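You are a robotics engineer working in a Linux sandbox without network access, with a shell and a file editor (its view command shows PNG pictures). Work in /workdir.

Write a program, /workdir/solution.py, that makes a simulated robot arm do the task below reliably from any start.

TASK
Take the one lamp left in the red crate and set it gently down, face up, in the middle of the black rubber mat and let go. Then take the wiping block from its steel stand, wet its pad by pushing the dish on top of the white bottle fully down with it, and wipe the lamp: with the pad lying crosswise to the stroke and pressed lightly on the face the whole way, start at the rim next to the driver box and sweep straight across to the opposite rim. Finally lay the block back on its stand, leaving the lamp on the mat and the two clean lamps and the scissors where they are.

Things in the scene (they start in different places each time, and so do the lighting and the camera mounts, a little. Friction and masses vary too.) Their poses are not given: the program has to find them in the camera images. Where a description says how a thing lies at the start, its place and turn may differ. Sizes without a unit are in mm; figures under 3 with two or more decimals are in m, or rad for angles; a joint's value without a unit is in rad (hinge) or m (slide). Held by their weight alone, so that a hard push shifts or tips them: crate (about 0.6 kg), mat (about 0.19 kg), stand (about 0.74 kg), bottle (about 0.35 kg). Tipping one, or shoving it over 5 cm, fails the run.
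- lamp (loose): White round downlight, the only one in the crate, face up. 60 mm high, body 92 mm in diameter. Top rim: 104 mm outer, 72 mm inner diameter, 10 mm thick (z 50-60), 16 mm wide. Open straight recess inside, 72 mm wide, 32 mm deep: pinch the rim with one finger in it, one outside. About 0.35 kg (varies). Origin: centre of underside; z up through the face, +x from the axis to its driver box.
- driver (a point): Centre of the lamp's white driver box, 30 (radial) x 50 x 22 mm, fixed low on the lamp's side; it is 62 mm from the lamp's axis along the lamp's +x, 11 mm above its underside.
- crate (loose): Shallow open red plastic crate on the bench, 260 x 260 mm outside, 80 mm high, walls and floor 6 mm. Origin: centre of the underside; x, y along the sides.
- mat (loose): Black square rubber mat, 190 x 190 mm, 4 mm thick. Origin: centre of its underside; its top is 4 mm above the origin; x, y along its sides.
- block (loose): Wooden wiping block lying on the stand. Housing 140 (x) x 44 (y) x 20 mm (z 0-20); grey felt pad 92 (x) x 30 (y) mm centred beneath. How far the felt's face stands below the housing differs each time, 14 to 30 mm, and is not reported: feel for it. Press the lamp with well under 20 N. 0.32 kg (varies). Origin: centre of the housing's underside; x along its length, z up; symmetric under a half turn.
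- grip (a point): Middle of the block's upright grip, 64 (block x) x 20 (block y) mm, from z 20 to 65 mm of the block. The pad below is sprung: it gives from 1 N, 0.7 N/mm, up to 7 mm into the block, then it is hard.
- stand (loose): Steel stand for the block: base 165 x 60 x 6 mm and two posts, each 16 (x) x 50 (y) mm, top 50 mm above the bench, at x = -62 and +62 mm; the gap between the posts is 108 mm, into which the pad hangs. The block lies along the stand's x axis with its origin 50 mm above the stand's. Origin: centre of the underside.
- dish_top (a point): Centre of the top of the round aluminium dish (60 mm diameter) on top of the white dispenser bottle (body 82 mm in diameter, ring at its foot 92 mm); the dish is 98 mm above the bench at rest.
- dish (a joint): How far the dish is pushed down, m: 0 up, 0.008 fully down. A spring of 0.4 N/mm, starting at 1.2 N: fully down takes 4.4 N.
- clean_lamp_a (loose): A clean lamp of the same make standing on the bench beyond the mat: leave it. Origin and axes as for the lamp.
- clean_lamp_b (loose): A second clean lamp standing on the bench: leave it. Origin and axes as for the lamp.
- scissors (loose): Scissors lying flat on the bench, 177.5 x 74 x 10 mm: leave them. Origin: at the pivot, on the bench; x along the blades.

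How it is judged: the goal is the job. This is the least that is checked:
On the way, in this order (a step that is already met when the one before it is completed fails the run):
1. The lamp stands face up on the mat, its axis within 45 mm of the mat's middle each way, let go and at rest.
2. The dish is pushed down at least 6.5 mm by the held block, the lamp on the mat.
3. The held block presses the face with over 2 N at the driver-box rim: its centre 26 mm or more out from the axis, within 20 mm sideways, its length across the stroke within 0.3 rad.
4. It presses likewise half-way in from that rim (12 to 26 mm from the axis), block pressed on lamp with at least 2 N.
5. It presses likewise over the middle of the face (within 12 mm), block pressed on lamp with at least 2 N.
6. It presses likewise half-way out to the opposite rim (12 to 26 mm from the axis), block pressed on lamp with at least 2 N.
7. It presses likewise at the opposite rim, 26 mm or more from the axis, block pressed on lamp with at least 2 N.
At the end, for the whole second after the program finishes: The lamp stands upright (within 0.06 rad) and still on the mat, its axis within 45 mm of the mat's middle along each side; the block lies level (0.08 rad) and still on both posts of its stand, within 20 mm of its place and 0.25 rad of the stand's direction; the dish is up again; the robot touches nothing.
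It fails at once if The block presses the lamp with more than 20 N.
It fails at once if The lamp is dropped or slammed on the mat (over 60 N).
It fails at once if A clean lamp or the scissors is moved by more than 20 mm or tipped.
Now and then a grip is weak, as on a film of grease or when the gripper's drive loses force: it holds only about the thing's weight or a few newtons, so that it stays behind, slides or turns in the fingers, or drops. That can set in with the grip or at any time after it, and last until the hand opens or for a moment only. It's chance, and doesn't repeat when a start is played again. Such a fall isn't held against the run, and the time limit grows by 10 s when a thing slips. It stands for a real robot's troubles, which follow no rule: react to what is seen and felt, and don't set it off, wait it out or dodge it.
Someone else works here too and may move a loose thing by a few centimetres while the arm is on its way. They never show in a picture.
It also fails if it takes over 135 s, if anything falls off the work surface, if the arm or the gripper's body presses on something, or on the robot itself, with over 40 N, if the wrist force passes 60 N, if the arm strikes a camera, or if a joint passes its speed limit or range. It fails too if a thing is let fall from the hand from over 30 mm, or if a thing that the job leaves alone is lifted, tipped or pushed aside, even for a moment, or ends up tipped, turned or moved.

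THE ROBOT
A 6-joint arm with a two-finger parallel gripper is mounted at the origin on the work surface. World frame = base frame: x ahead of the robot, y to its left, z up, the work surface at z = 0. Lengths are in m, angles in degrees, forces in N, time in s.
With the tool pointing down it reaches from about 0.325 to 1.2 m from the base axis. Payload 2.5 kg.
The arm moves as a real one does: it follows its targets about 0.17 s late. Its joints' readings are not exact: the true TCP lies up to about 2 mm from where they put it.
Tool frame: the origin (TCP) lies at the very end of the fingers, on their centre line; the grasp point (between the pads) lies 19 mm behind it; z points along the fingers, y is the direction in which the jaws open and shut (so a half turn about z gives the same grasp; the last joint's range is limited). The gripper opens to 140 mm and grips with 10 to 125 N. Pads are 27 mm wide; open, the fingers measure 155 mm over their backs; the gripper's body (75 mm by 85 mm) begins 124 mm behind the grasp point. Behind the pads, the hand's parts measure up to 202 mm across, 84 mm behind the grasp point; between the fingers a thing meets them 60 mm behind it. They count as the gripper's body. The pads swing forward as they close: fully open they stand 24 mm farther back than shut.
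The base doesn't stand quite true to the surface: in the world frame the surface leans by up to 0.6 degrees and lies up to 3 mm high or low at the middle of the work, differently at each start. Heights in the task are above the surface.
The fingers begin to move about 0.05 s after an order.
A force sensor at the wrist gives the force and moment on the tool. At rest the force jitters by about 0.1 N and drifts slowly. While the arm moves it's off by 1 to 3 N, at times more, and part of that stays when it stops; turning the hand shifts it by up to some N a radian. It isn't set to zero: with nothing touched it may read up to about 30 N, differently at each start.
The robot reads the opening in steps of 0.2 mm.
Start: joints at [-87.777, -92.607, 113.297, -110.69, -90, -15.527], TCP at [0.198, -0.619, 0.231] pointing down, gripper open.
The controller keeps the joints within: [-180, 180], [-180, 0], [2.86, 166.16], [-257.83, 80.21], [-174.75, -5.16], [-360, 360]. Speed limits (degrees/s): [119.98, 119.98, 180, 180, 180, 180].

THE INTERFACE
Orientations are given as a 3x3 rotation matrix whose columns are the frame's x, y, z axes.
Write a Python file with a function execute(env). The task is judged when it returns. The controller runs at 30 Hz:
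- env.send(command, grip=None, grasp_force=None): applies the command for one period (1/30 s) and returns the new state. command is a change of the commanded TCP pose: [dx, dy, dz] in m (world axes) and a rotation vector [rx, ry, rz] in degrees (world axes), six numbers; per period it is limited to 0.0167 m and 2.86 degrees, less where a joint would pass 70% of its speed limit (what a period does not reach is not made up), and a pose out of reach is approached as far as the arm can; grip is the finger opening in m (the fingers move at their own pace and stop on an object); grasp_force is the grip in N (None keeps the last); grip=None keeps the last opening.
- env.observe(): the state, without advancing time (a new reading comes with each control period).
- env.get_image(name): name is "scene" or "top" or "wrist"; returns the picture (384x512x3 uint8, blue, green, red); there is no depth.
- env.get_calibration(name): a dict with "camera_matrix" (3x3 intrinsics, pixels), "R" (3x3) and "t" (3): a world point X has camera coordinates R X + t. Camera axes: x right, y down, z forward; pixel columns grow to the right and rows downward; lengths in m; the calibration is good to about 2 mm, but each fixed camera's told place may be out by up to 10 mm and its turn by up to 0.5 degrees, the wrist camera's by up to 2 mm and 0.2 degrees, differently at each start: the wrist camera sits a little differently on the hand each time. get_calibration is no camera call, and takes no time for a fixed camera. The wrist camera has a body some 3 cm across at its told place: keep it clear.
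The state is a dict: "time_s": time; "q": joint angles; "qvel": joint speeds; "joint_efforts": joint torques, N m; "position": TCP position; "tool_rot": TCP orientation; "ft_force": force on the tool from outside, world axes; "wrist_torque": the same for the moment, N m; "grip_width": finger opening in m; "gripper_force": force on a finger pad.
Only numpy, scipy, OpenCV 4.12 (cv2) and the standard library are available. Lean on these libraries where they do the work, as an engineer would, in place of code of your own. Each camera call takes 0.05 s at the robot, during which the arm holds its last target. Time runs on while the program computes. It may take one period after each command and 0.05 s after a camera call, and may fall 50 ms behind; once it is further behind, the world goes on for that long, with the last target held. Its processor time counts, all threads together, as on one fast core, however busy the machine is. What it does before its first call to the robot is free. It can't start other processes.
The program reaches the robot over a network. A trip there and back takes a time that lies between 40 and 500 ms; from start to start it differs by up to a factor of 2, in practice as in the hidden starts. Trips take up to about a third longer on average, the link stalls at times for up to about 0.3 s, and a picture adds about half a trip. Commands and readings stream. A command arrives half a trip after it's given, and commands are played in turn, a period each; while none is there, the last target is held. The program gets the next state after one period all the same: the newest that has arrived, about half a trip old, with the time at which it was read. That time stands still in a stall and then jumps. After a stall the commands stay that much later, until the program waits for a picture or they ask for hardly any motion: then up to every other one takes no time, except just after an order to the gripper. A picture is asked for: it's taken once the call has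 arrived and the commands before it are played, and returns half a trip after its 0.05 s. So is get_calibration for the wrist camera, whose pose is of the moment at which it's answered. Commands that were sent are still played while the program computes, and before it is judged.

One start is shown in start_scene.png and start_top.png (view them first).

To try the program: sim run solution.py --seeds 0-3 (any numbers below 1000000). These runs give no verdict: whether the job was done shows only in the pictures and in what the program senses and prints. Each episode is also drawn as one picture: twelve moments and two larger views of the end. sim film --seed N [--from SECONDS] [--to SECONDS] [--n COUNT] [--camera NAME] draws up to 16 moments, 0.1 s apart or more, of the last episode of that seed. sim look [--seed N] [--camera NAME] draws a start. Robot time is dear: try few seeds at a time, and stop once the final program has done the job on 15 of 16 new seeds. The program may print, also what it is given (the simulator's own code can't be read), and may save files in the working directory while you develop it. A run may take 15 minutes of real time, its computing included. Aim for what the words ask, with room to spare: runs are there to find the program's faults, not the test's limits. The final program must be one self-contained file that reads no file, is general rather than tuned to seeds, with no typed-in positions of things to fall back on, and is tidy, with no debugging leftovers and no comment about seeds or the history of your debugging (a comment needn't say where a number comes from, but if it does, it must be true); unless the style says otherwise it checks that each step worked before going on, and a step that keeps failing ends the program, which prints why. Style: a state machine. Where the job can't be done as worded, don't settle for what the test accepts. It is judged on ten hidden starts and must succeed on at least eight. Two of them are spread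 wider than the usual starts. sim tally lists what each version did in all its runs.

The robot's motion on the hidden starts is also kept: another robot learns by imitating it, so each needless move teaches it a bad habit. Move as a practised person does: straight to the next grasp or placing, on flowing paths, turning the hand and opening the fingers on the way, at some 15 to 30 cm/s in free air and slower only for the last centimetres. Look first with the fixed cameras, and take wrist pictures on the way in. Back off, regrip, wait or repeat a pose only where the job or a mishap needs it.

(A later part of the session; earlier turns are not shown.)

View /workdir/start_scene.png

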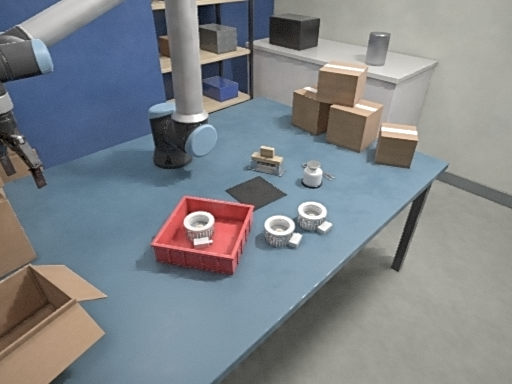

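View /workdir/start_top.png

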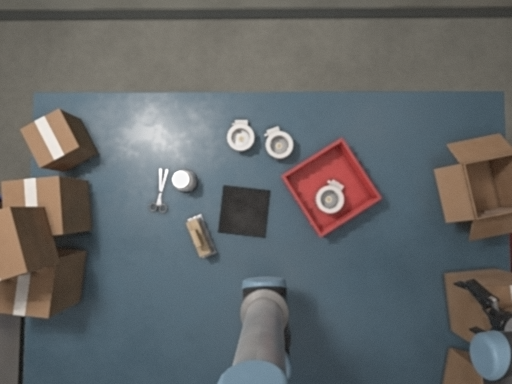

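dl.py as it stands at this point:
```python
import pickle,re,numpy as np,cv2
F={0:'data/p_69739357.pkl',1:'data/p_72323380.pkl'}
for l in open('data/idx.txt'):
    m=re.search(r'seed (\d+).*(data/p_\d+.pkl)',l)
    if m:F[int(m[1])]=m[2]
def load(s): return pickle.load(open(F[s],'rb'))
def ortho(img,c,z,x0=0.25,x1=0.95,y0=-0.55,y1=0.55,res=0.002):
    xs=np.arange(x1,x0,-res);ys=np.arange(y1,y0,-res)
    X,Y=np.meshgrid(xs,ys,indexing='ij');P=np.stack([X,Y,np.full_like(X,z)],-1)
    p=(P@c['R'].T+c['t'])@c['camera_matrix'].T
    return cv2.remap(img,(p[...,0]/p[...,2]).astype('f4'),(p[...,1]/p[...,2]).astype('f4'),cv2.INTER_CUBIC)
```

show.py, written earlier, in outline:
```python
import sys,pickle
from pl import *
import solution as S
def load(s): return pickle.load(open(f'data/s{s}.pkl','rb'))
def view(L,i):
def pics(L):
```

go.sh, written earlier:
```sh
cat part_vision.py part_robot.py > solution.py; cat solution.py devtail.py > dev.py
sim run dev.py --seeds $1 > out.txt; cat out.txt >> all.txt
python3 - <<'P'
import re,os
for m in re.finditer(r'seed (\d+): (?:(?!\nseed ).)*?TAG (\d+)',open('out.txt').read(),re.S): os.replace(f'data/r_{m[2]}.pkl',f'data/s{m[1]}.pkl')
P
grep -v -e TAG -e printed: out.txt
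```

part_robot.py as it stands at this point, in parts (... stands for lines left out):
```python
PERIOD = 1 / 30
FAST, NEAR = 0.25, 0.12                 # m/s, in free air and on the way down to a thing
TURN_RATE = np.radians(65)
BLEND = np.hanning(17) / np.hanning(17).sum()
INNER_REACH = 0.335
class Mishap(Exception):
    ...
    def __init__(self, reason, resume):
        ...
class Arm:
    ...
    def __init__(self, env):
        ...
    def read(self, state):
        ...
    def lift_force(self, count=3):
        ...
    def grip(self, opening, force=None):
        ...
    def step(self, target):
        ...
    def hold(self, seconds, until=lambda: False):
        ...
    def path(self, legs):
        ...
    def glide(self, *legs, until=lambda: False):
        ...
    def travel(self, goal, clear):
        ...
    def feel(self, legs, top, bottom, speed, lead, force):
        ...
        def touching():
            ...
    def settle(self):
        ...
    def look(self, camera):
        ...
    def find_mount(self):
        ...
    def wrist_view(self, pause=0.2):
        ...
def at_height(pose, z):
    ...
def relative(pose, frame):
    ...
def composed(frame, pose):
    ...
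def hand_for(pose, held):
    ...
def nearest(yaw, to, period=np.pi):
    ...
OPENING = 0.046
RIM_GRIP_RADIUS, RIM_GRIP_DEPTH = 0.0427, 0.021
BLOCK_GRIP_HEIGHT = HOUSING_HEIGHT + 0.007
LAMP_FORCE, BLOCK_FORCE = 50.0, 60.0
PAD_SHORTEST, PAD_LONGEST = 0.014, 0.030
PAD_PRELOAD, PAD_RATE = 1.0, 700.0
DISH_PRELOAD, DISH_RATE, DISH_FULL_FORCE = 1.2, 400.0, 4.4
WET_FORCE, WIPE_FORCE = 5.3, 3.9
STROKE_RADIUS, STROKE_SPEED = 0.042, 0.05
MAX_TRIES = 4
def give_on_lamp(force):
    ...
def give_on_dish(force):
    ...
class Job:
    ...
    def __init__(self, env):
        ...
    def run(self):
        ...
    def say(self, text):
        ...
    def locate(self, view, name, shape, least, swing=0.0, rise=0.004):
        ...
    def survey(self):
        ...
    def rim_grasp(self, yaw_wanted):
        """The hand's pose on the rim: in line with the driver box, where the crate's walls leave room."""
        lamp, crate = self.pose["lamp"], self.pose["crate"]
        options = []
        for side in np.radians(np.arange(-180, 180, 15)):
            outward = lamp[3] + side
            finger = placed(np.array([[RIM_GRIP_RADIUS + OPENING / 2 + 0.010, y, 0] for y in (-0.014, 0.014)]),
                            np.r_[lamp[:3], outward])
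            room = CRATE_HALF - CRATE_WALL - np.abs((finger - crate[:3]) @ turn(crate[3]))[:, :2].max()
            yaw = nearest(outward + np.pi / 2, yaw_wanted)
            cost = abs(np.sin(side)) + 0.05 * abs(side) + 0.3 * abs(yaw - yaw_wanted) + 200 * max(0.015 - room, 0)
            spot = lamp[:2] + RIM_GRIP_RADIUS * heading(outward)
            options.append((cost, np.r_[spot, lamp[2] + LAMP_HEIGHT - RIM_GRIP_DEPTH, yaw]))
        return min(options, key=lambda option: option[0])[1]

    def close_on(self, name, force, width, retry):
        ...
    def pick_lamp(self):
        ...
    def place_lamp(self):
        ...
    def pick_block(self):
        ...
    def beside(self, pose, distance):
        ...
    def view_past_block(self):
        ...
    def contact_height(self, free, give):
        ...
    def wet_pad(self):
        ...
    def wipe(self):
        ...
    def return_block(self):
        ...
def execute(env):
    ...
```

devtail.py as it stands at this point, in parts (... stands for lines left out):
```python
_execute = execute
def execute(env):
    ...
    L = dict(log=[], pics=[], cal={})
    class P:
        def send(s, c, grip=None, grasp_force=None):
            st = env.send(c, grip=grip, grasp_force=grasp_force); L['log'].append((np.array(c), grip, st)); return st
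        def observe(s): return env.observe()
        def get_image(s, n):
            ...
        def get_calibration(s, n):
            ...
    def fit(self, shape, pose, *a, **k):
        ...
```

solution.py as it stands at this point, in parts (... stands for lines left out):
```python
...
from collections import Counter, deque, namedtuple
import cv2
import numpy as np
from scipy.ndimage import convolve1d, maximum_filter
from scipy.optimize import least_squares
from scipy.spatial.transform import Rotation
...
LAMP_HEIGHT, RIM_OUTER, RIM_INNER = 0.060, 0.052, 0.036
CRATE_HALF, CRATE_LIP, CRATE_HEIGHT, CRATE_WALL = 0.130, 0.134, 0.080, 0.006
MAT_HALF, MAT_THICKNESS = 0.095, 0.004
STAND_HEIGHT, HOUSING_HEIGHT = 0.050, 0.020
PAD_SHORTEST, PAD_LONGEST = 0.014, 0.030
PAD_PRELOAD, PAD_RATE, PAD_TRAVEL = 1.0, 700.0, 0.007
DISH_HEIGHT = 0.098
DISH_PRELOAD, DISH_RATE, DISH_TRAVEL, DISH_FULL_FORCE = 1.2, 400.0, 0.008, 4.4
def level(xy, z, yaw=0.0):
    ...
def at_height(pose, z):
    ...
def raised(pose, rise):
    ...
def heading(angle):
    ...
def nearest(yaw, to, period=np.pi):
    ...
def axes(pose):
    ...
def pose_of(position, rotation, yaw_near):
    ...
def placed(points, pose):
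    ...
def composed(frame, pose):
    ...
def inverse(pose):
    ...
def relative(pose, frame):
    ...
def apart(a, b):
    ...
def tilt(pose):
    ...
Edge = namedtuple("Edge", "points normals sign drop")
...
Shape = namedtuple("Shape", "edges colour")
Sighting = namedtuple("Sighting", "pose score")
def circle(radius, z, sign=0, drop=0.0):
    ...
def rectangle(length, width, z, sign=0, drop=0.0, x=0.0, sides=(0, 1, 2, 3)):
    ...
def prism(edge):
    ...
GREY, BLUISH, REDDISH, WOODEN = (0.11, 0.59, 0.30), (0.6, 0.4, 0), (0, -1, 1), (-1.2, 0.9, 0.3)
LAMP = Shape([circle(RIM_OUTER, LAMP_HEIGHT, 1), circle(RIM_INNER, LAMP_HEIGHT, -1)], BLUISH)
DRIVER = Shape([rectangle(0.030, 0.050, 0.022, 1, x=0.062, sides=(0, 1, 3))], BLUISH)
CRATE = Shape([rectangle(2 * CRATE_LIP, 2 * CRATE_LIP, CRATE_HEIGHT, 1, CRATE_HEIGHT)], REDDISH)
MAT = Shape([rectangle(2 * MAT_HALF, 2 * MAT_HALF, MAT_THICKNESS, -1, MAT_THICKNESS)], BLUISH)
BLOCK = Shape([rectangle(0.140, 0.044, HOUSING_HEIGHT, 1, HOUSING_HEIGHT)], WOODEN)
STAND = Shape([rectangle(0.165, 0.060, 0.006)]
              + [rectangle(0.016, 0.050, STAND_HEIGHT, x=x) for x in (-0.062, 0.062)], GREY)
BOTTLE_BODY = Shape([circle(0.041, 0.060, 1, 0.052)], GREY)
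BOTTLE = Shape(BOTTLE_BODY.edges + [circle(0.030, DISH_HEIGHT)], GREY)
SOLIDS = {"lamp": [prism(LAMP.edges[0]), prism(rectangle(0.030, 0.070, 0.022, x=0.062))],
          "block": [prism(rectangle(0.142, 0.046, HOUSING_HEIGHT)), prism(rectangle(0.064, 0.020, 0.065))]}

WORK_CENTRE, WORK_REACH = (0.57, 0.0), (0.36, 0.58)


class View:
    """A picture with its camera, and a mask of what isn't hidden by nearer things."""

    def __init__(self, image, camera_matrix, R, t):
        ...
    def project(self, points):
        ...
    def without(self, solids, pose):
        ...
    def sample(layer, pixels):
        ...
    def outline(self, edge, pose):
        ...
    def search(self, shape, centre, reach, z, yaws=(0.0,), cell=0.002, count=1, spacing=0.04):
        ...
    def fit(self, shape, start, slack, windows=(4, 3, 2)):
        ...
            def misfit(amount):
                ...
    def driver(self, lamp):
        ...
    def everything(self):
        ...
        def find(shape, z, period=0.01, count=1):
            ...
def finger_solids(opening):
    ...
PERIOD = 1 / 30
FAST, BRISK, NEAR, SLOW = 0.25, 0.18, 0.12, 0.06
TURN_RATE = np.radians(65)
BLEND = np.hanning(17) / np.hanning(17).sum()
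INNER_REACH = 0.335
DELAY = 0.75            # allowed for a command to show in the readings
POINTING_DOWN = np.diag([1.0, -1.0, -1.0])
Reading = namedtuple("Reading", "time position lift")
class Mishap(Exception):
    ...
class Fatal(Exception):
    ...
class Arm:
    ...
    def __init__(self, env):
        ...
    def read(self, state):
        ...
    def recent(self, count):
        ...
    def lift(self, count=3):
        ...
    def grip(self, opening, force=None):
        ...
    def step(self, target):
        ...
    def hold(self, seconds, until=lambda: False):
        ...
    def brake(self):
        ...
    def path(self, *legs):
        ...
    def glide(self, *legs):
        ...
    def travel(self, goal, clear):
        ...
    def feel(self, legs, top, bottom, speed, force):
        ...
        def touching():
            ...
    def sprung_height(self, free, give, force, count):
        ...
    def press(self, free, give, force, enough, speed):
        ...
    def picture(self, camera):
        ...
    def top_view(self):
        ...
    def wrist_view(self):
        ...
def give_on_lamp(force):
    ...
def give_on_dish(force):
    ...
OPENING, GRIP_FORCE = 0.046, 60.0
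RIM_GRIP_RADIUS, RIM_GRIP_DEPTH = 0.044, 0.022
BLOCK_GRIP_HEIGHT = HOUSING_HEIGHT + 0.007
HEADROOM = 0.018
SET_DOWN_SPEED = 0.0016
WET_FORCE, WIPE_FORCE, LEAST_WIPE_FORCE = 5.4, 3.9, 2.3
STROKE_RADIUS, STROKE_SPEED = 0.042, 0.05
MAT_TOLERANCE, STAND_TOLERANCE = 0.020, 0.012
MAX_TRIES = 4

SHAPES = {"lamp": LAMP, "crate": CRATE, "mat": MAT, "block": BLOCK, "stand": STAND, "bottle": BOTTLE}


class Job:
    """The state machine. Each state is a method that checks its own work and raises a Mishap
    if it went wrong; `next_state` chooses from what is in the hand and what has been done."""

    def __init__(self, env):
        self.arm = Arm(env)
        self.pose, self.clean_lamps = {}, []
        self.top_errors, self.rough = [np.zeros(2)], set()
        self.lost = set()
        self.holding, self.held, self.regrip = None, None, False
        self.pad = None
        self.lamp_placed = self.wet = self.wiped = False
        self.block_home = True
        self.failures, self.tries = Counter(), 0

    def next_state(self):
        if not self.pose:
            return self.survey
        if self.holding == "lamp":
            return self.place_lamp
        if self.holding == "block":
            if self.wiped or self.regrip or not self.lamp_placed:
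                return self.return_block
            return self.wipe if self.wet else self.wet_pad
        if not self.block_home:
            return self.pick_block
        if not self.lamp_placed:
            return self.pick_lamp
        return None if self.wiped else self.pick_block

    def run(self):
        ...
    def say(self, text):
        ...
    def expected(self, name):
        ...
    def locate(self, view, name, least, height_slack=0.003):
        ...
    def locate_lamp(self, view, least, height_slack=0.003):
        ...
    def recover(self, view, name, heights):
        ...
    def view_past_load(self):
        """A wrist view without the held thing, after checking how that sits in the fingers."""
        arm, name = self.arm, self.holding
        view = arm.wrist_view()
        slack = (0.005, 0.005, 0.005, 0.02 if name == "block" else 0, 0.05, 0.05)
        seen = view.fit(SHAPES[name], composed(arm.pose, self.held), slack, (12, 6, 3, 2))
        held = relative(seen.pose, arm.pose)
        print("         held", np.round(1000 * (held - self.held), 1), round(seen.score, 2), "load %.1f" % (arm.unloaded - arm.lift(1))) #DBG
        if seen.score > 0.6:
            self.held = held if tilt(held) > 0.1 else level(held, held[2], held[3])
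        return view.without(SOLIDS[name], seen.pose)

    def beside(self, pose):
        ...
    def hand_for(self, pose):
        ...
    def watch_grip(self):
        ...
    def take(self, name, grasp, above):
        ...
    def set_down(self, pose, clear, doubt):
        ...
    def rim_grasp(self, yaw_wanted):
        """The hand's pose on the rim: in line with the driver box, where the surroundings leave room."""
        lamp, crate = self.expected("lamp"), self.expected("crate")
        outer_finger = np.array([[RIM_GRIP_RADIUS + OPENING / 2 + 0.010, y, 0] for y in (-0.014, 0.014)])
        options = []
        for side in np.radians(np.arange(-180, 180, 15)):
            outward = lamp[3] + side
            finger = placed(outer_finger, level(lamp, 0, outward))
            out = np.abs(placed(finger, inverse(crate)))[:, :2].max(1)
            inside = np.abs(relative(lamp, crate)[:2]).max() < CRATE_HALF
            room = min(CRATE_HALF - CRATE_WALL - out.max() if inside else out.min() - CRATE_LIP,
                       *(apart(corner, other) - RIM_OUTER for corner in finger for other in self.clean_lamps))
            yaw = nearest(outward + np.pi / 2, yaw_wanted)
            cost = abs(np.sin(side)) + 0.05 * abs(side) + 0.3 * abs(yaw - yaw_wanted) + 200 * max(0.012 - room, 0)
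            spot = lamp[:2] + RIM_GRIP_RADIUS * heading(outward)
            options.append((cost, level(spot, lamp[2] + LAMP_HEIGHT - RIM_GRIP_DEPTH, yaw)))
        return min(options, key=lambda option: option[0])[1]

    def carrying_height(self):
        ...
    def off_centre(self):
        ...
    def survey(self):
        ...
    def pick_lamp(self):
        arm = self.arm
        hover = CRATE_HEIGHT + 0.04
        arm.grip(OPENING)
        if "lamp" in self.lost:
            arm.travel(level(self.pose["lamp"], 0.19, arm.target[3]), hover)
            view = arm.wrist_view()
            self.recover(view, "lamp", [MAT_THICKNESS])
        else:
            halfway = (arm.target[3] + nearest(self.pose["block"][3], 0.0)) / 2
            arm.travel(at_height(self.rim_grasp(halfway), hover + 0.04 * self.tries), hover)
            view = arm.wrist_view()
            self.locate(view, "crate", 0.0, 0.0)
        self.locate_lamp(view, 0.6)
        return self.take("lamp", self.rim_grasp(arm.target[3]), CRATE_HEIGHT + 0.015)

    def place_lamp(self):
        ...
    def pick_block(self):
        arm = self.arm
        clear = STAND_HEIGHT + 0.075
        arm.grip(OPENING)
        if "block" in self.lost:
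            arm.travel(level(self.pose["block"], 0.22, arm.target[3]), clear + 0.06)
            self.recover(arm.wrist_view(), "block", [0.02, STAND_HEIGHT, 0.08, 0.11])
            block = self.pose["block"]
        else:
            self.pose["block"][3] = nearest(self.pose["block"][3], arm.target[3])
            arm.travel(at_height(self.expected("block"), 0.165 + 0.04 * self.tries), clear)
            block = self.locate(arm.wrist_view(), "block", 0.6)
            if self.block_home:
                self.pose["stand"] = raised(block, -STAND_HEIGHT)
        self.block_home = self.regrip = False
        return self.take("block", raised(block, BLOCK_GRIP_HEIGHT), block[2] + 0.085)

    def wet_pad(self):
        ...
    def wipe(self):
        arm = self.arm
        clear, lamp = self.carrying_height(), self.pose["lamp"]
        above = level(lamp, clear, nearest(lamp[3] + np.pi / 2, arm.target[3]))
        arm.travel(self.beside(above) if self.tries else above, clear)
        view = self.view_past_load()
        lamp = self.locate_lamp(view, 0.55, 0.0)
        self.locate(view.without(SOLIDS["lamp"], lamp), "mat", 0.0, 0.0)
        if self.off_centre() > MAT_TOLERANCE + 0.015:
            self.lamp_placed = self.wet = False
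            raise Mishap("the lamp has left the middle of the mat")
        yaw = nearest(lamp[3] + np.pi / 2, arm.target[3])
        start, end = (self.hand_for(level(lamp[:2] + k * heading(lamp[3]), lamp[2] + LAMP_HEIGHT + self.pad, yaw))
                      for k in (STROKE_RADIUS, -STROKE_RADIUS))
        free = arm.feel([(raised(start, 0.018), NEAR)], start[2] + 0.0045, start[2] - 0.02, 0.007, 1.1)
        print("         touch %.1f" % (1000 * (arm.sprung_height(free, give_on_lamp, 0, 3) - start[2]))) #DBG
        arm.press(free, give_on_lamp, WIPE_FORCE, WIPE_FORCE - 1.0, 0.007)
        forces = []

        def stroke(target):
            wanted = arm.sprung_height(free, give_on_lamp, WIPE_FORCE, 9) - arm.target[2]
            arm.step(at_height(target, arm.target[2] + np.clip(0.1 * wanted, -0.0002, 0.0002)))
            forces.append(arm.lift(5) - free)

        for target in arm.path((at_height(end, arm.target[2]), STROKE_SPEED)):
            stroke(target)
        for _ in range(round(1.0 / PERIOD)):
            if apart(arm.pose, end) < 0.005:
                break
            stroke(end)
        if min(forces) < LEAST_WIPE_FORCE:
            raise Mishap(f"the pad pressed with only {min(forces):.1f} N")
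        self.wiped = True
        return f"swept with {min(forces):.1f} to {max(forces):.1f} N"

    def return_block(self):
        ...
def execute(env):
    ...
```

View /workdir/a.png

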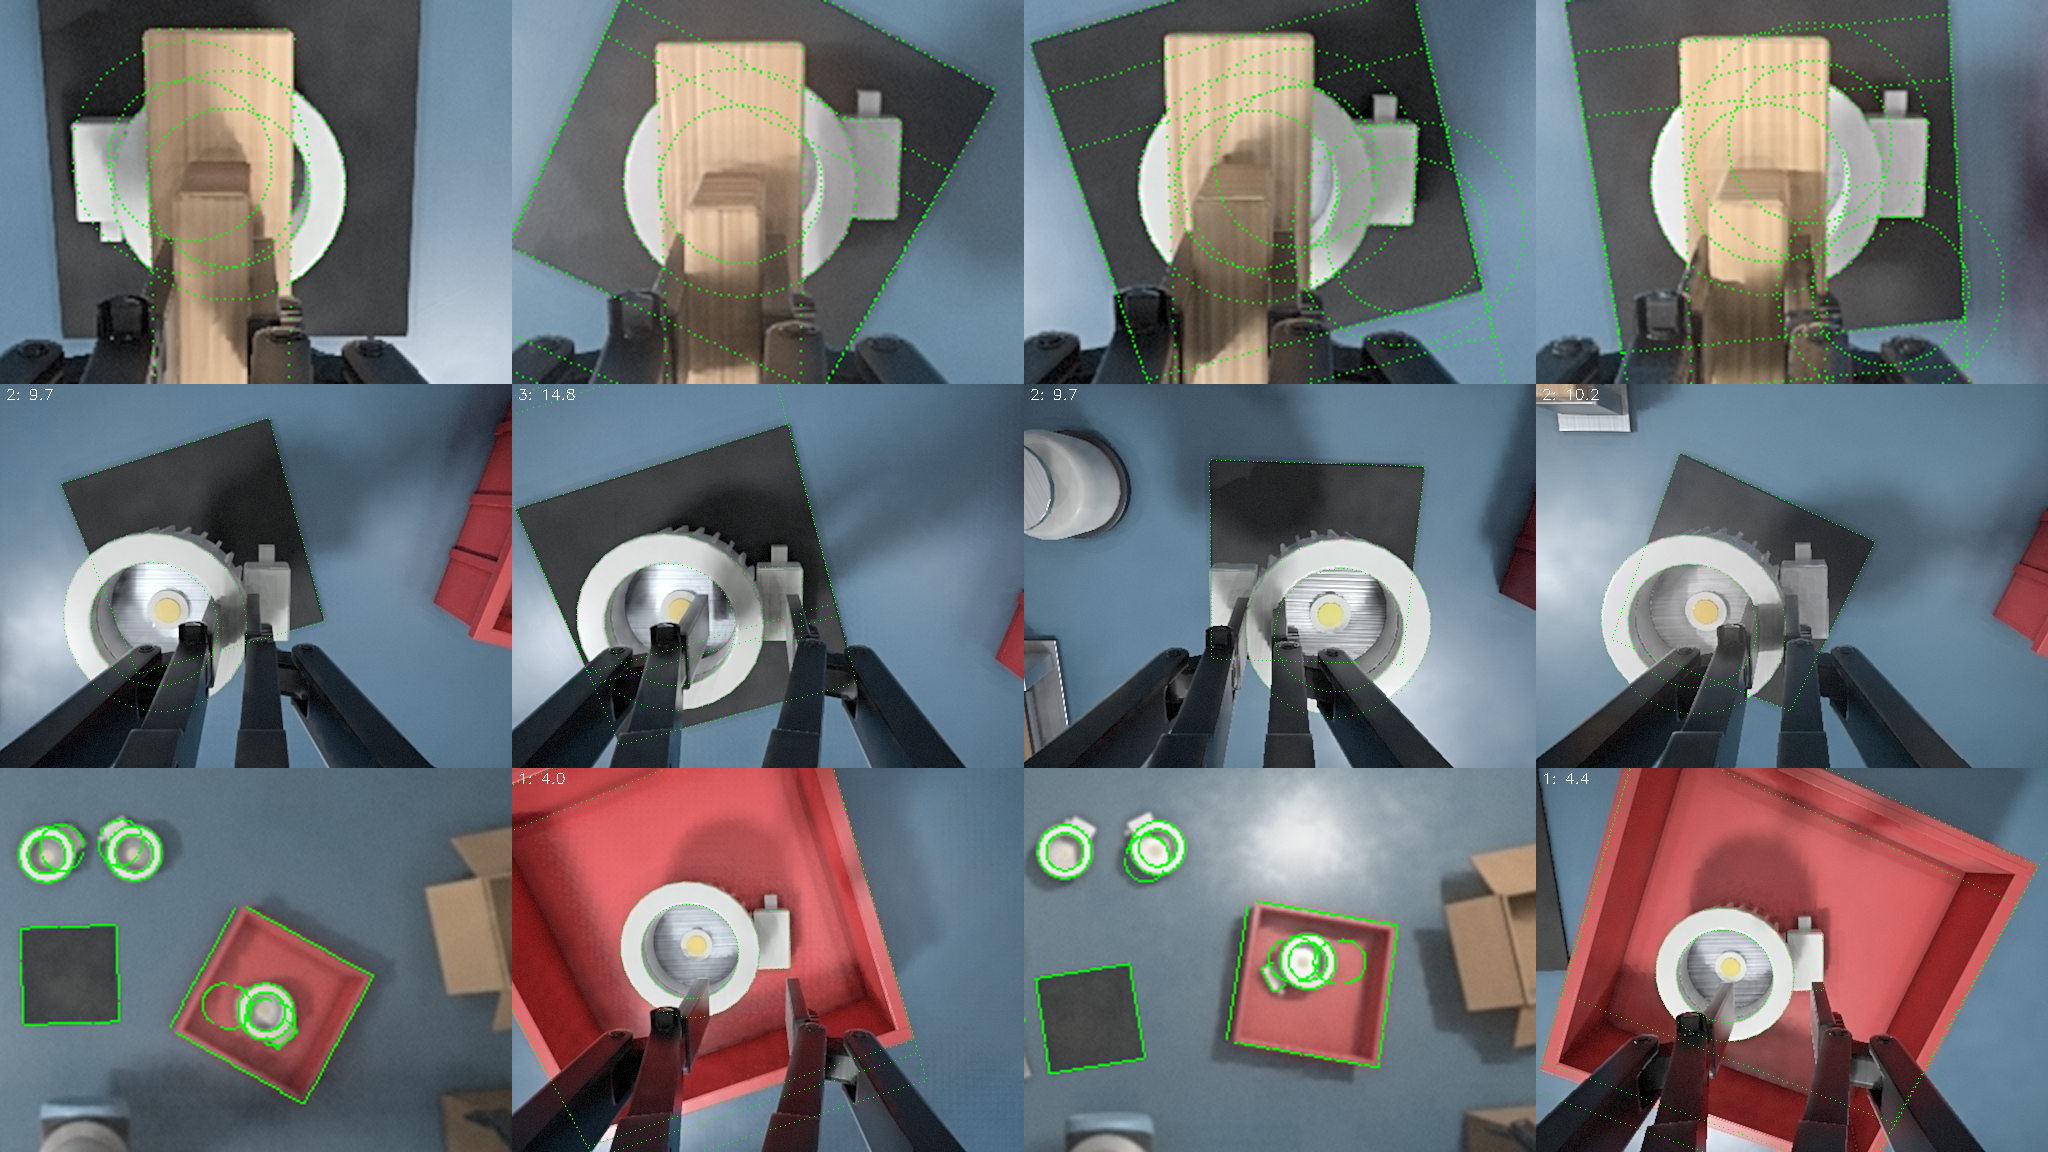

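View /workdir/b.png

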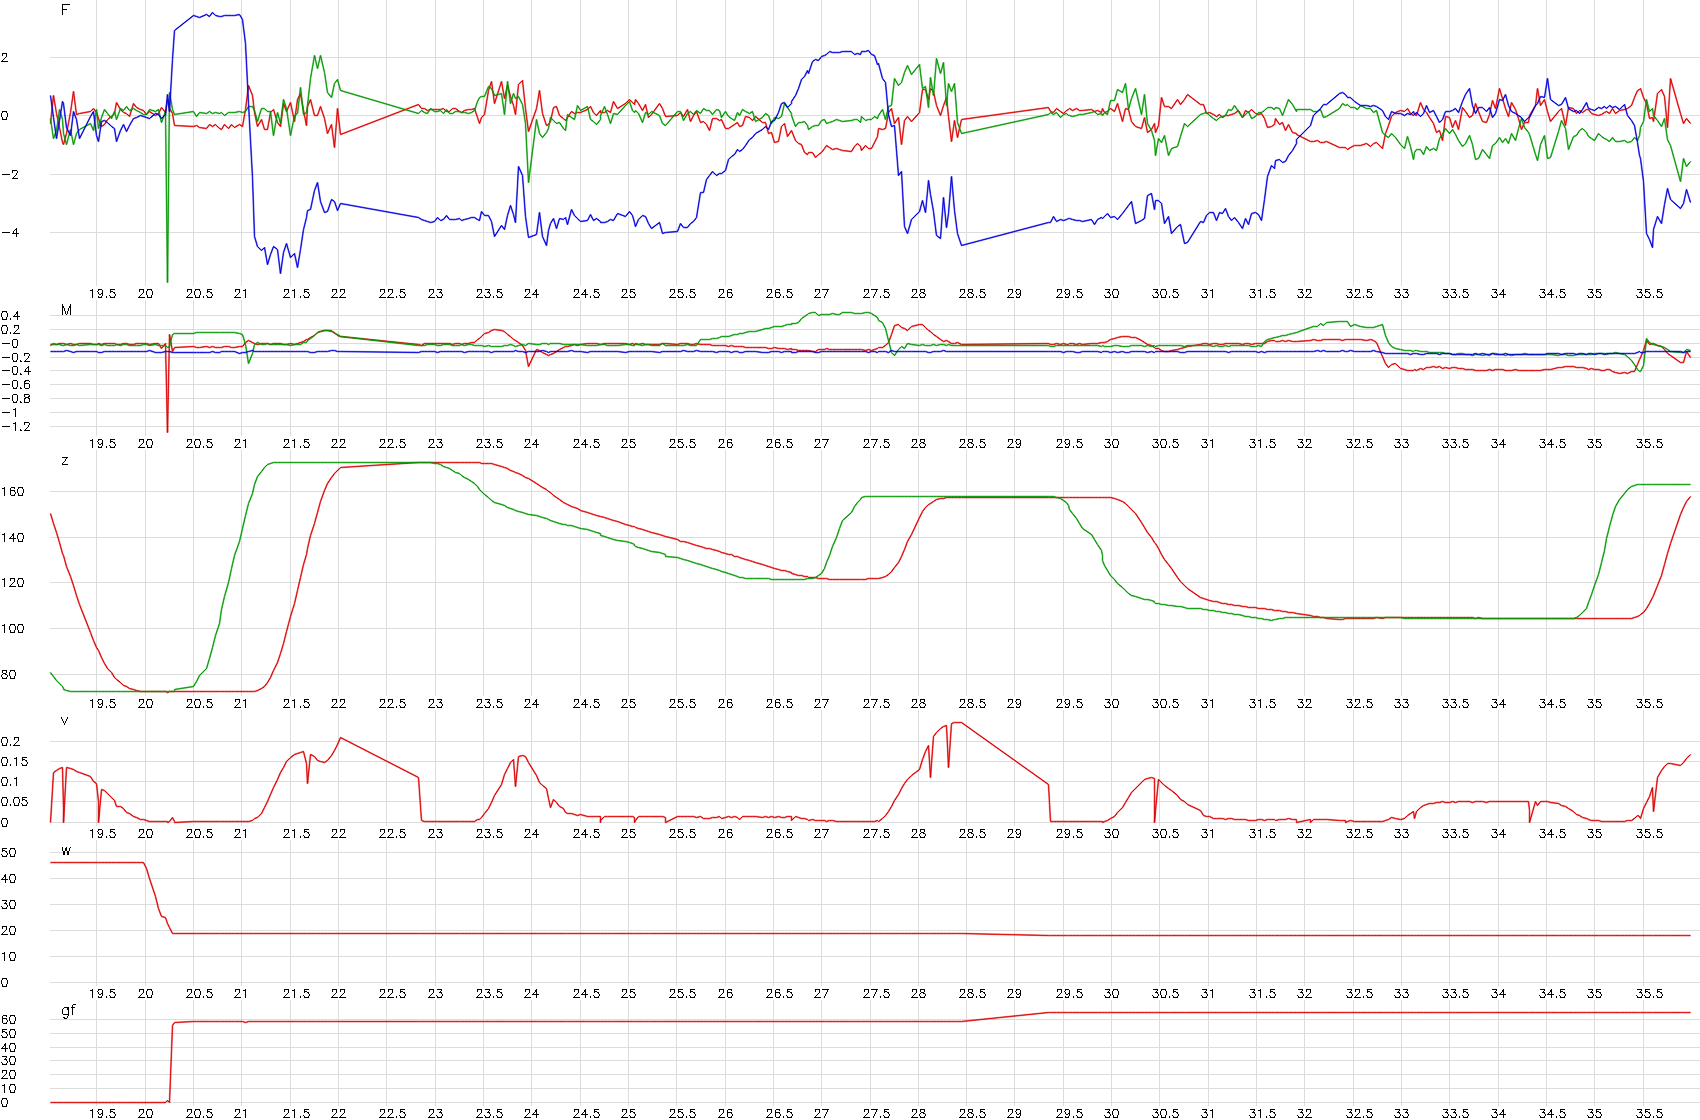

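```bash
cd /workdir; python3 - <<'E'
s=open('solution.py').read()
def rep(a,b):
    global s
    assert s.count(a)==1,(s.count(a),a); s=s.replace(a,b)
rep('''            view = arm.wrist_view()
            self.locate(view, "crate", 0.0, 0.0)
        self.locate_lamp(view, 0.6)
''','''            before = self.pose["lamp"]
            self.pose["crate"][:2] += (self.locate_lamp(arm.wrist_view(), 0.6) - before)[:2]
''')
rep('''            view = arm.wrist_view()
            self.recover(view, "lamp", [MAT_THICKNESS])
''','''            view = arm.wrist_view()
            self.recover(view, "lamp", [MAT_THICKNESS])
            self.locate_lamp(view, 0.6)
''')
rep('self.expected("lamp"), self.expected("crate")','self.pose["lamp"], self.pose["crate"]')
rep('"lamp": LAMP, "crate": CRATE, "mat"','"lamp": LAMP, "mat"')
rep("self.locate_lamp(view, 0.55, 0.0)","self.locate_lamp(view, 0.4, 0.0)")
rep("self.holding, self.held, self.regrip = None, None, False","self.holding = self.held = None")
rep("self.wiped or self.regrip or not","self.wiped or not");rep("self.block_home = self.regrip = False","self.block_home = False")
rep("count=5)","count=8)");rep("(0.36, 0.58)","(0.39, 0.58)")
rep("if seen.score > 0.6:","if seen.score > 0.5:")
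open('solution.py','w').write(s)
s=open('devtail.py').read()
rep("            st = env.send(","""            if inj.get('n') is not None:
                inj['n'] -= 1
                if inj['n'] == 0: grip = 0.04; print('INJECT', env.observe()['time_s'])
                if inj['n'] == -6: grip = 0.0
            st = env.send(""")
rep("    L['s0'] =","""    import json, os
    inj = {}
    plan = json.load(open('/workdir/inj.json')).get('%08d' % int(abs(env.get_calibration('top')['t'][0]) * 1e8))
    say0 = Job.say
    def say(self, text):
        if plan and text.startswith(plan[0] + ':') and 'n' not in inj: inj['n'] = int(plan[1] * 30)
        say0(self, text)
    Job.say = say
    L['s0'] =""")
open('devtail.py','w').write(s)
E
cat > inj.py <<'E'
import json,sys,dl
P={}
for a in sys.argv[1:]:
    s,st,t=a.split(':');P['%08d'%int(abs(dl.load(int(s))['top_c']['t'][0])*1e8)]=[st,float(t)]
json.dump(P,open('inj.json','w'))
E
python3 - <<'E'
import dl,numpy as np,solution as S
for s in range(20):
    d=dl.load(s);V=S.View(d['top'],**d['top_c'])
    f=lambda sh,z,p,c:np.round([x.score for x in V.search(sh,S.WORK_CENTRE,S.WORK_REACH,z,np.arange(0,p,.105),.004,c)],2)
    print(s,f(S.CRATE,0,1.57,2),f(S.MAT,0,1.57,2),f(S.BLOCK,.05,3.14,2),f(S.LAMP,.006,.01,4),f(S.BOTTLE_BODY,0,.01,6))
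E
python3 inj.py 4:pick_lamp:1.0 6:pick_lamp:1.5 7:pick_block:1.0 10:wet_pad:1.0 12:wet_pad:4.3; bash go.sh 4,6,7,10,12 >/dev/null; grep -v -e TAG -e printed: -e survey: -e '^          ' out.txt
```

```text
0 [0.81 0.23] [0.77 0.49] [0.66 0.37] [0.86 0.84 0.83 0.27] [0.82 0.51 0.45 0.44 0.43 0.41]
1 [0.8  0.34] [0.83 0.36] [0.69 0.33] [0.85 0.83 0.82 0.3 ] [0.83 0.49 0.42 0.41 0.4  0.34]
2 [0.76 0.35] [0.79 0.34] [0.67 0.36] [0.85 0.85 0.85 0.27] [0.8  0.46 0.43 0.4  0.37 0.34]
3 [0.78 0.38] [0.81 0.34] [0.66 0.39] [0.86 0.84 0.82 0.32] [0.84 0.43 0.41 0.4  0.39 0.39]
4 [0.78 0.26] [0.77 0.4 ] [0.69 0.33] [0.84 0.84 0.83 0.26] [0.87 0.51 0.45 0.43 0.43 0.43]
5 [0.8  0.28] [0.78 0.44] [0.64 0.38] [0.87 0.86 0.85 0.28] [0.83 0.53 0.52 0.49 0.42 0.41]
6 [0.76 0.25] [0.77 0.36] [0.67 0.29] [0.85 0.83 0.8  0.25] [0.85 0.5  0.43 0.42 0.38 0.38]
7 [0.8  0.18] [0.8  0.44] [0.67 0.38] [0.84 0.79 0.78 0.28] [0.85 0.43 0.41 0.41 0.4  0.4 ]
8 [0.76 0.29] [0.79 0.42] [0.64 0.32] [0.84 0.82 0.67 0.27] [0.89 0.49 0.49 0.48 0.44 0.4 ]
9 [0.75 0.26] [0.79 0.41] [0.66 0.34] [0.86 0.86 0.83 0.31] [0.73 0.46 0.44 0.42 0.42 0.41]
10 [0.76 0.26] [0.77 0.31] [0.66 0.37] [0.87 0.86 0.81 0.28] [0.84 0.48 0.47 0.45 0.38 0.38]
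11 [0.78 0.28] [0.79 0.39] [0.7  0.35] [0.87 0.86 0.85 0.3 ] [0.8  0.56 0.54 0.52 0.5  0.41]
12 [0.79 0.38] [0.79 0.45] [0.62 0.38] [0.85 0.83 0.7  0.27] [0.87 0.51 0.46 0.46 0.44 0.43]
13 [0.77 0.48] [0.75 0.34] [0.64 0.32] [0.85 0.84 0.84 0.27] [0.84 0.47 0.45 0.44 0.43 0.43]
14 [0.79 0.28] [0.79 0.49] [0.64 0.36] [0.87 0.84 0.77 0.28] [0.85 0.46 0.45 0.44 0.43 0.43]
15 [0.75 0.29] [0.76 0.39] [0.63 0.32] [0.8  0.63 0.63 0.27] [0.86 0.55 0.51 0.5  0.49 0.45]
16 [0.78 0.28] [0.78 0.44] [0.67 0.37] [0.86 0.83 0.65 0.3 ] [0.84 0.53 0.52 0.48 0.44 0.43]
17 [0.77 0.2 ] [0.78 0.37] [0.63 0.31] [0.87 0.84 0.83 0.31] [0.84 0.5  0.46 0.41 0.4  0.39]
18 [0.79 0.26] [0.78 0.42] [0.68 0.35] [0.87 0.83 0.83 0.27] [0.83 0.47 0.46 0.43 0.43 0.38]
19 [0.76 0.24] [0.77 0.38] [0.62 0.34] [0.85 0.83 0.63 0.3 ] [0.85 0.52 0.52 0.47 0.45 0.45]
seed 4: ran (48.33 s, 0.57 s of it while the program computed)
  peaks (forces smoothed over 0.04 s; joint_speed as a share of its limit): {'wrist_N': 6.9, 'joint_speed': 0.25}
      6.2 s  pick_lamp: gripped at 14.4 mm
    INJECT 7.1667
      8.0 s  place_lamp failed: the lamp slipped out of the fingers
     12.8 s  pick_lamp: gripped at 14.7 mm
     21.2 s  place_lamp: 3 mm from the mat's middle
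     26.1 s  pick_block: gripped at 18.5 mm
     31.7 s  wet_pad: dish pushed with 5.1 N; the pad stands 24 mm proud
     39.7 s  wipe: swept with 3.3 to 4.1 N
     46.8 s  return_block: 1 mm from its place
     46.8 s  done
seed 6: ran (16.88 s, 0.27 s of it while the program computed)
  peaks (forces smoothed over 0.04 s; joint_speed as a share of its limit): {'wrist_N': 5.8, 'joint_speed': 0.35}
      7.0 s  pick_lamp: gripped at 14.0 mm
    INJECT 8.4167
      9.3 s  place_lamp failed: the lamp slipped out of the fingers
     11.1 s  pick_lamp failed: the lamp isn't seen lying upright
     12.6 s  pick_lamp failed: the lamp isn't seen lying upright
     13.8 s  pick_lamp failed: the lamp isn't seen lying upright
     15.4 s  pick_lamp failed: the lamp isn't seen lying upright
     15.4 s  stopped: pick_lamp failed 4 times
seed 7: stopped at 48.44 s: the force at the wrist passed 60 N (48.44 s, 0.76 s of it while the program computed)
  peaks (forces smoothed over 0.04 s; joint_speed as a share of its limit): {'wrist_N': 61.7, 'joint_speed': 0.42}
      5.6 s  pick_lamp: gripped at 14.9 mm
     12.5 s  place_lamp: 1 mm from the mat's middle
     16.8 s  pick_block: gripped at 18.3 mm
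    INJECT 17.7667
     18.5 s  wet_pad failed: the block slipped out of the fingers
     22.8 s  pick_block: gripped at 17.4 mm
     28.1 s  wet_pad: dish pushed with 5.3 N; the pad stands 28 mm proud
     36.0 s  wipe failed: the pad pressed with only 1.9 N
     44.0 s  wipe: swept with 2.7 to 4.2 N
seed 10: ran (43.28 s, 1.32 s of it while the program computed)
  peaks (forces smoothed over 0.04 s; joint_speed as a share of its limit): {'wrist_N': 8.02, 'joint_speed': 0.36}
      6.8 s  pick_lamp: gripped at 15.8 mm
     14.8 s  place_lamp: 2 mm from the mat's middle
     20.0 s  pick_block: gripped at 18.5 mm
     21.1 s  wet_pad failed: the block slipped out of the fingers
     25.9 s  pick_block: gripped at 18.5 mm
     32.7 s  wet_pad: dish pushed with 5.0 N; the pad stands 19 mm proud
    INJECT 33.7167
     34.6 s  wipe failed: the block slipped out of the fingers
     36.9 s  pick_block failed: the block isn't seen lying upright
     38.5 s  pick_block failed: the block isn't seen lying upright
     40.0 s  pick_block failed: the block isn't seen lying upright
     41.5 s  pick_block failed: the block isn't seen lying upright
     41.5 s  stopped: pick_block failed 4 times
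seed 12: ran (40.15 s, 0.53 s of it while the program computed)
  peaks (forces smoothed over 0.04 s; joint_speed as a share of its limit): {'wrist_N': 8.35, 'joint_speed': 0.31}
      6.8 s  pick_lamp: gripped at 14.7 mm
     13.7 s  place_lamp: 1 mm from the mat's middle
     18.5 s  pick_block: gripped at 18.5 mm
     23.3 s  wet_pad: dish pushed with 5.1 N; the pad stands 28 mm proud
    INJECT 28.2333
     30.9 s  wipe: swept with 3.2 to 4.1 N
     38.7 s  return_block: 0 mm from its place
     38.7 s  done
seed 4 drawn, picture: /workdir/pics/film_47_4.png
seed 6 drawn, picture: /workdir/pics/film_47_6.png
seed 7 drawn, picture: /workdir/pics/film_47_7.png
seed 10 drawn, picture: /workdir/pics/film_47_10.png
seed 12 drawn, picture: /workdir/pics/film_47_12.png
5 run
```

```bash
cd /workdir; sed -n '/^seed 7: /,/^seed 12: /p' out.txt | cut -c1-170; python3 - <<'E'
from show import *
def one(s,i):
    L=load(s);L['loc']=[];I=pics(L);return I[i//4*384:i//4*384+384,i%4*512:i%4*512+512]
n=len(load(10)['pics'])
cv2.imwrite('a.png',np.vstack([np.hstack([one(4,2),one(6,2),one(10,n-1),one(10,5)]),np.hstack([one(7,i) for i in(5,6,7,9)])]))
cv2.imwrite('b.png',traces(load(7),17,50))
E
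```

View /workdir/a.png

View /workdir/b.png

```text
seed 7: stopped at 48.44 s: the force at the wrist passed 60 N (48.44 s, 0.76 s of it while the program computed)
  peaks (forces smoothed over 0.04 s; joint_speed as a share of its limit): {'wrist_N': 61.7, 'joint_speed': 0.42}
  printed:
      0.6 s  survey: found crate, mat, block, lamp, bottle
             lamp [-0.   4.1 -6.1  0. ] -0.1 ['0.75 0.91']
             driver 0.021 0.84
      5.6 s  pick_lamp: gripped at 14.9 mm
             held [ -2.2   2.3   0.4   0.  -36.8  29.2] 0.89 load 4.6
             mat [-0.1  5.3 -1.6  6.7] -1.6 ['0.85 1.00']
             touch 1.1 lead 0.5
             lamp [ 1.  -1.  -0.4  0. ] 3.1 ['0.87 0.84']
             driver -0.123 0.77
             mat [-0.  -2.2  0.  -7.6] -1.6 ['0.85 1.00', '0.63 0.71', '0.58 0.59']
     12.5 s  place_lamp: 1 mm from the mat's middle
             block [ 0.7 -0.1  1.3 -6. ] 51.3 ['0.80 1.00', '0.52 0.55']
     16.8 s  pick_block: gripped at 18.3 mm
    INJECT 17.7667
     18.5 s  wet_pad failed: the block slipped out of the fingers
             recover Sighting(pose=array([ 0.36518846,  0.33723356,  0.06306179,  0.46843929, -0.00318997,
           -0.00532453]), score=np.float64(0.9354838709677419))
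     22.8 s  pick_block: gripped at 17.4 mm
             held [-5.000e-01 -2.000e-01 -2.820e+01  1.100e+00 -5.385e+02  7.000e-01] 0.66 load 2.8
             bottle [ 1.3 -4.2  0.   0. ] -0.2 ['0.62 0.69']
     28.1 s  wet_pad: dish pushed with 5.3 N; the pad stands 28 mm proud
             held [-3.1 -0.  -3.  -1.1  1.2 -8.5] 0.68 load 3.0
             lamp [-0.5 -1.3  0.   0. ] 3.1 ['0.57 0.67']
             driver 0.053 0.86
             mat [-0.6 -1.4  0.   0.3] -1.6 ['0.84 1.00', '0.62 0.64', '0.61 0.64']
             touch -2.1
     36.0 s  wipe failed: the pad pressed with only 1.9 N
             held [ -1.1   0.2   0.2  -3.8 -18.2  -6.2] 0.67 load 2.8
             lamp [-0.6 -7.3  0.   0. ] 3.1 ['0.82 0.89']
             driver 0.1 0.88
             mat [1.5 1.6 0.  5.3] -1.6 ['0.72 0.84', '0.46 0.47', '0.44 0.51']
             touch -1.5
     44.0 s  wipe: swept with 2.7 to 4.2 N
             held [-0.9 -0.3 -1.9 -1.1 -0.  -8. ] 0.67 load 2.9
             stand [ 0.9  0.3  0.  36.8] 1.3 ['0.45 0.75', '0.43 0.57', '0.30 0.55']
             touch 13.7 lead 12.2
seed 10: ran (43.28 s, 1.32 s of it while the program computed)
  peaks (forces smoothed over 0.04 s; joint_speed as a share of its limit): {'wrist_N': 8.02, 'joint_speed': 0.36}
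  printed:
      0.9 s  survey: found crate, mat, block, lamp, bottle
             lamp [ 5.2 -0.6 -3.6  0. ] 2.4 ['0.77 0.89']
             driver 0.008 0.86
      6.8 s  pick_lamp: gripped at 15.8 mm
             held [ -4.7  -0.6  -1.5   0.  -16.  -32. ] 0.94 load 3.3
             mat [ 2.4  0.7 -1.7  1.1] -1.7 ['0.84 1.00']
             touch -0.3 lead 0.9
             lamp [-1.6 -0.6  0.2  0. ] 2.2 ['0.81 0.80']
             driver 0.098 0.81
             mat [ 0.6 -2.3  0.   7.5] -1.7 ['0.84 1.00', '0.51 0.61', '0.51 0.54']
     14.8 s  place_lamp: 2 mm from the mat's middle
             block [-1.4 -1.1 -0.6  4.7] 49.4 ['0.80 1.00', '0.50 0.58']
     20.0 s  pick_block: gripped at 18.5 mm
     21.1 s  wet_pad failed: the block slipped out of the fingers
             recover Sighting(pose=array([ 4.02797538e-01,  3.35346939e-01,  5.06090322e-02, -2.81156066e+00,
           -4.08849303e-03,  1.33177287e-03]), score=np.float64(1.0))
     25.9 s  pick_block: gripped at 18.5 mm
             held [-2.9  0.1 -1.3 -0.1  0.  -3.5] 1.0 load 3.5
             bottle [ 2.5 -2.4  0.   0. ] -1.2 ['0.57 0.63']
     32.7 s  wet_pad: dish pushed with 5.0 N; the pad stands 19 mm proud
    INJECT 33.7167
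     34.6 s  wipe failed: the block slipped out of the fingers
             recover Sighting(pose=array([ 5.53008763e-01,  2.88717579e-01,  5.71934821e-02, -2.72794800e+00,
           -2.63115650e-03,  1.68849674e-03]), score=np.float64(0.6666666666666666))
     36.9 s  pick_block failed: the block isn't seen lying upright
             recover Sighting(pose=array([ 5.52434859e-01,  2.87152265e-01,  5.67784055e-02, -2.72373424e+00,
           -3.44011895e-03,  1.16708915e-03]), score=np.float64(0.6842105263157895))
     38.5 s  pick_block failed: the block isn't seen lying upright
             recover Sighting(pose=array([ 5.52376016e-01,  2.87063527e-01,  5.66718478e-02, -2.72653659e+00,
           -3.65806272e-03,  3.49845039e-04]), score=np.float64(0.6842105263157895))
     40.0 s  pick_block failed: the block isn't seen lying upright
             recover Sighting(pose=array([ 5.52381388e-01,  2.86385260e-01,  5.87425427e-02, -2.72554028e+00,
           -3.60074451e-03,  1.36653099e-03]), score=np.float64(0.6666666666666666))
     41.5 s  pick_block failed: the block isn't seen lying upright
     41.5 s  stopped: pick_block failed 4 times
    TAG 00532665
seed 12: ran (40.15 s, 0.53 s of it while the program computed)
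```

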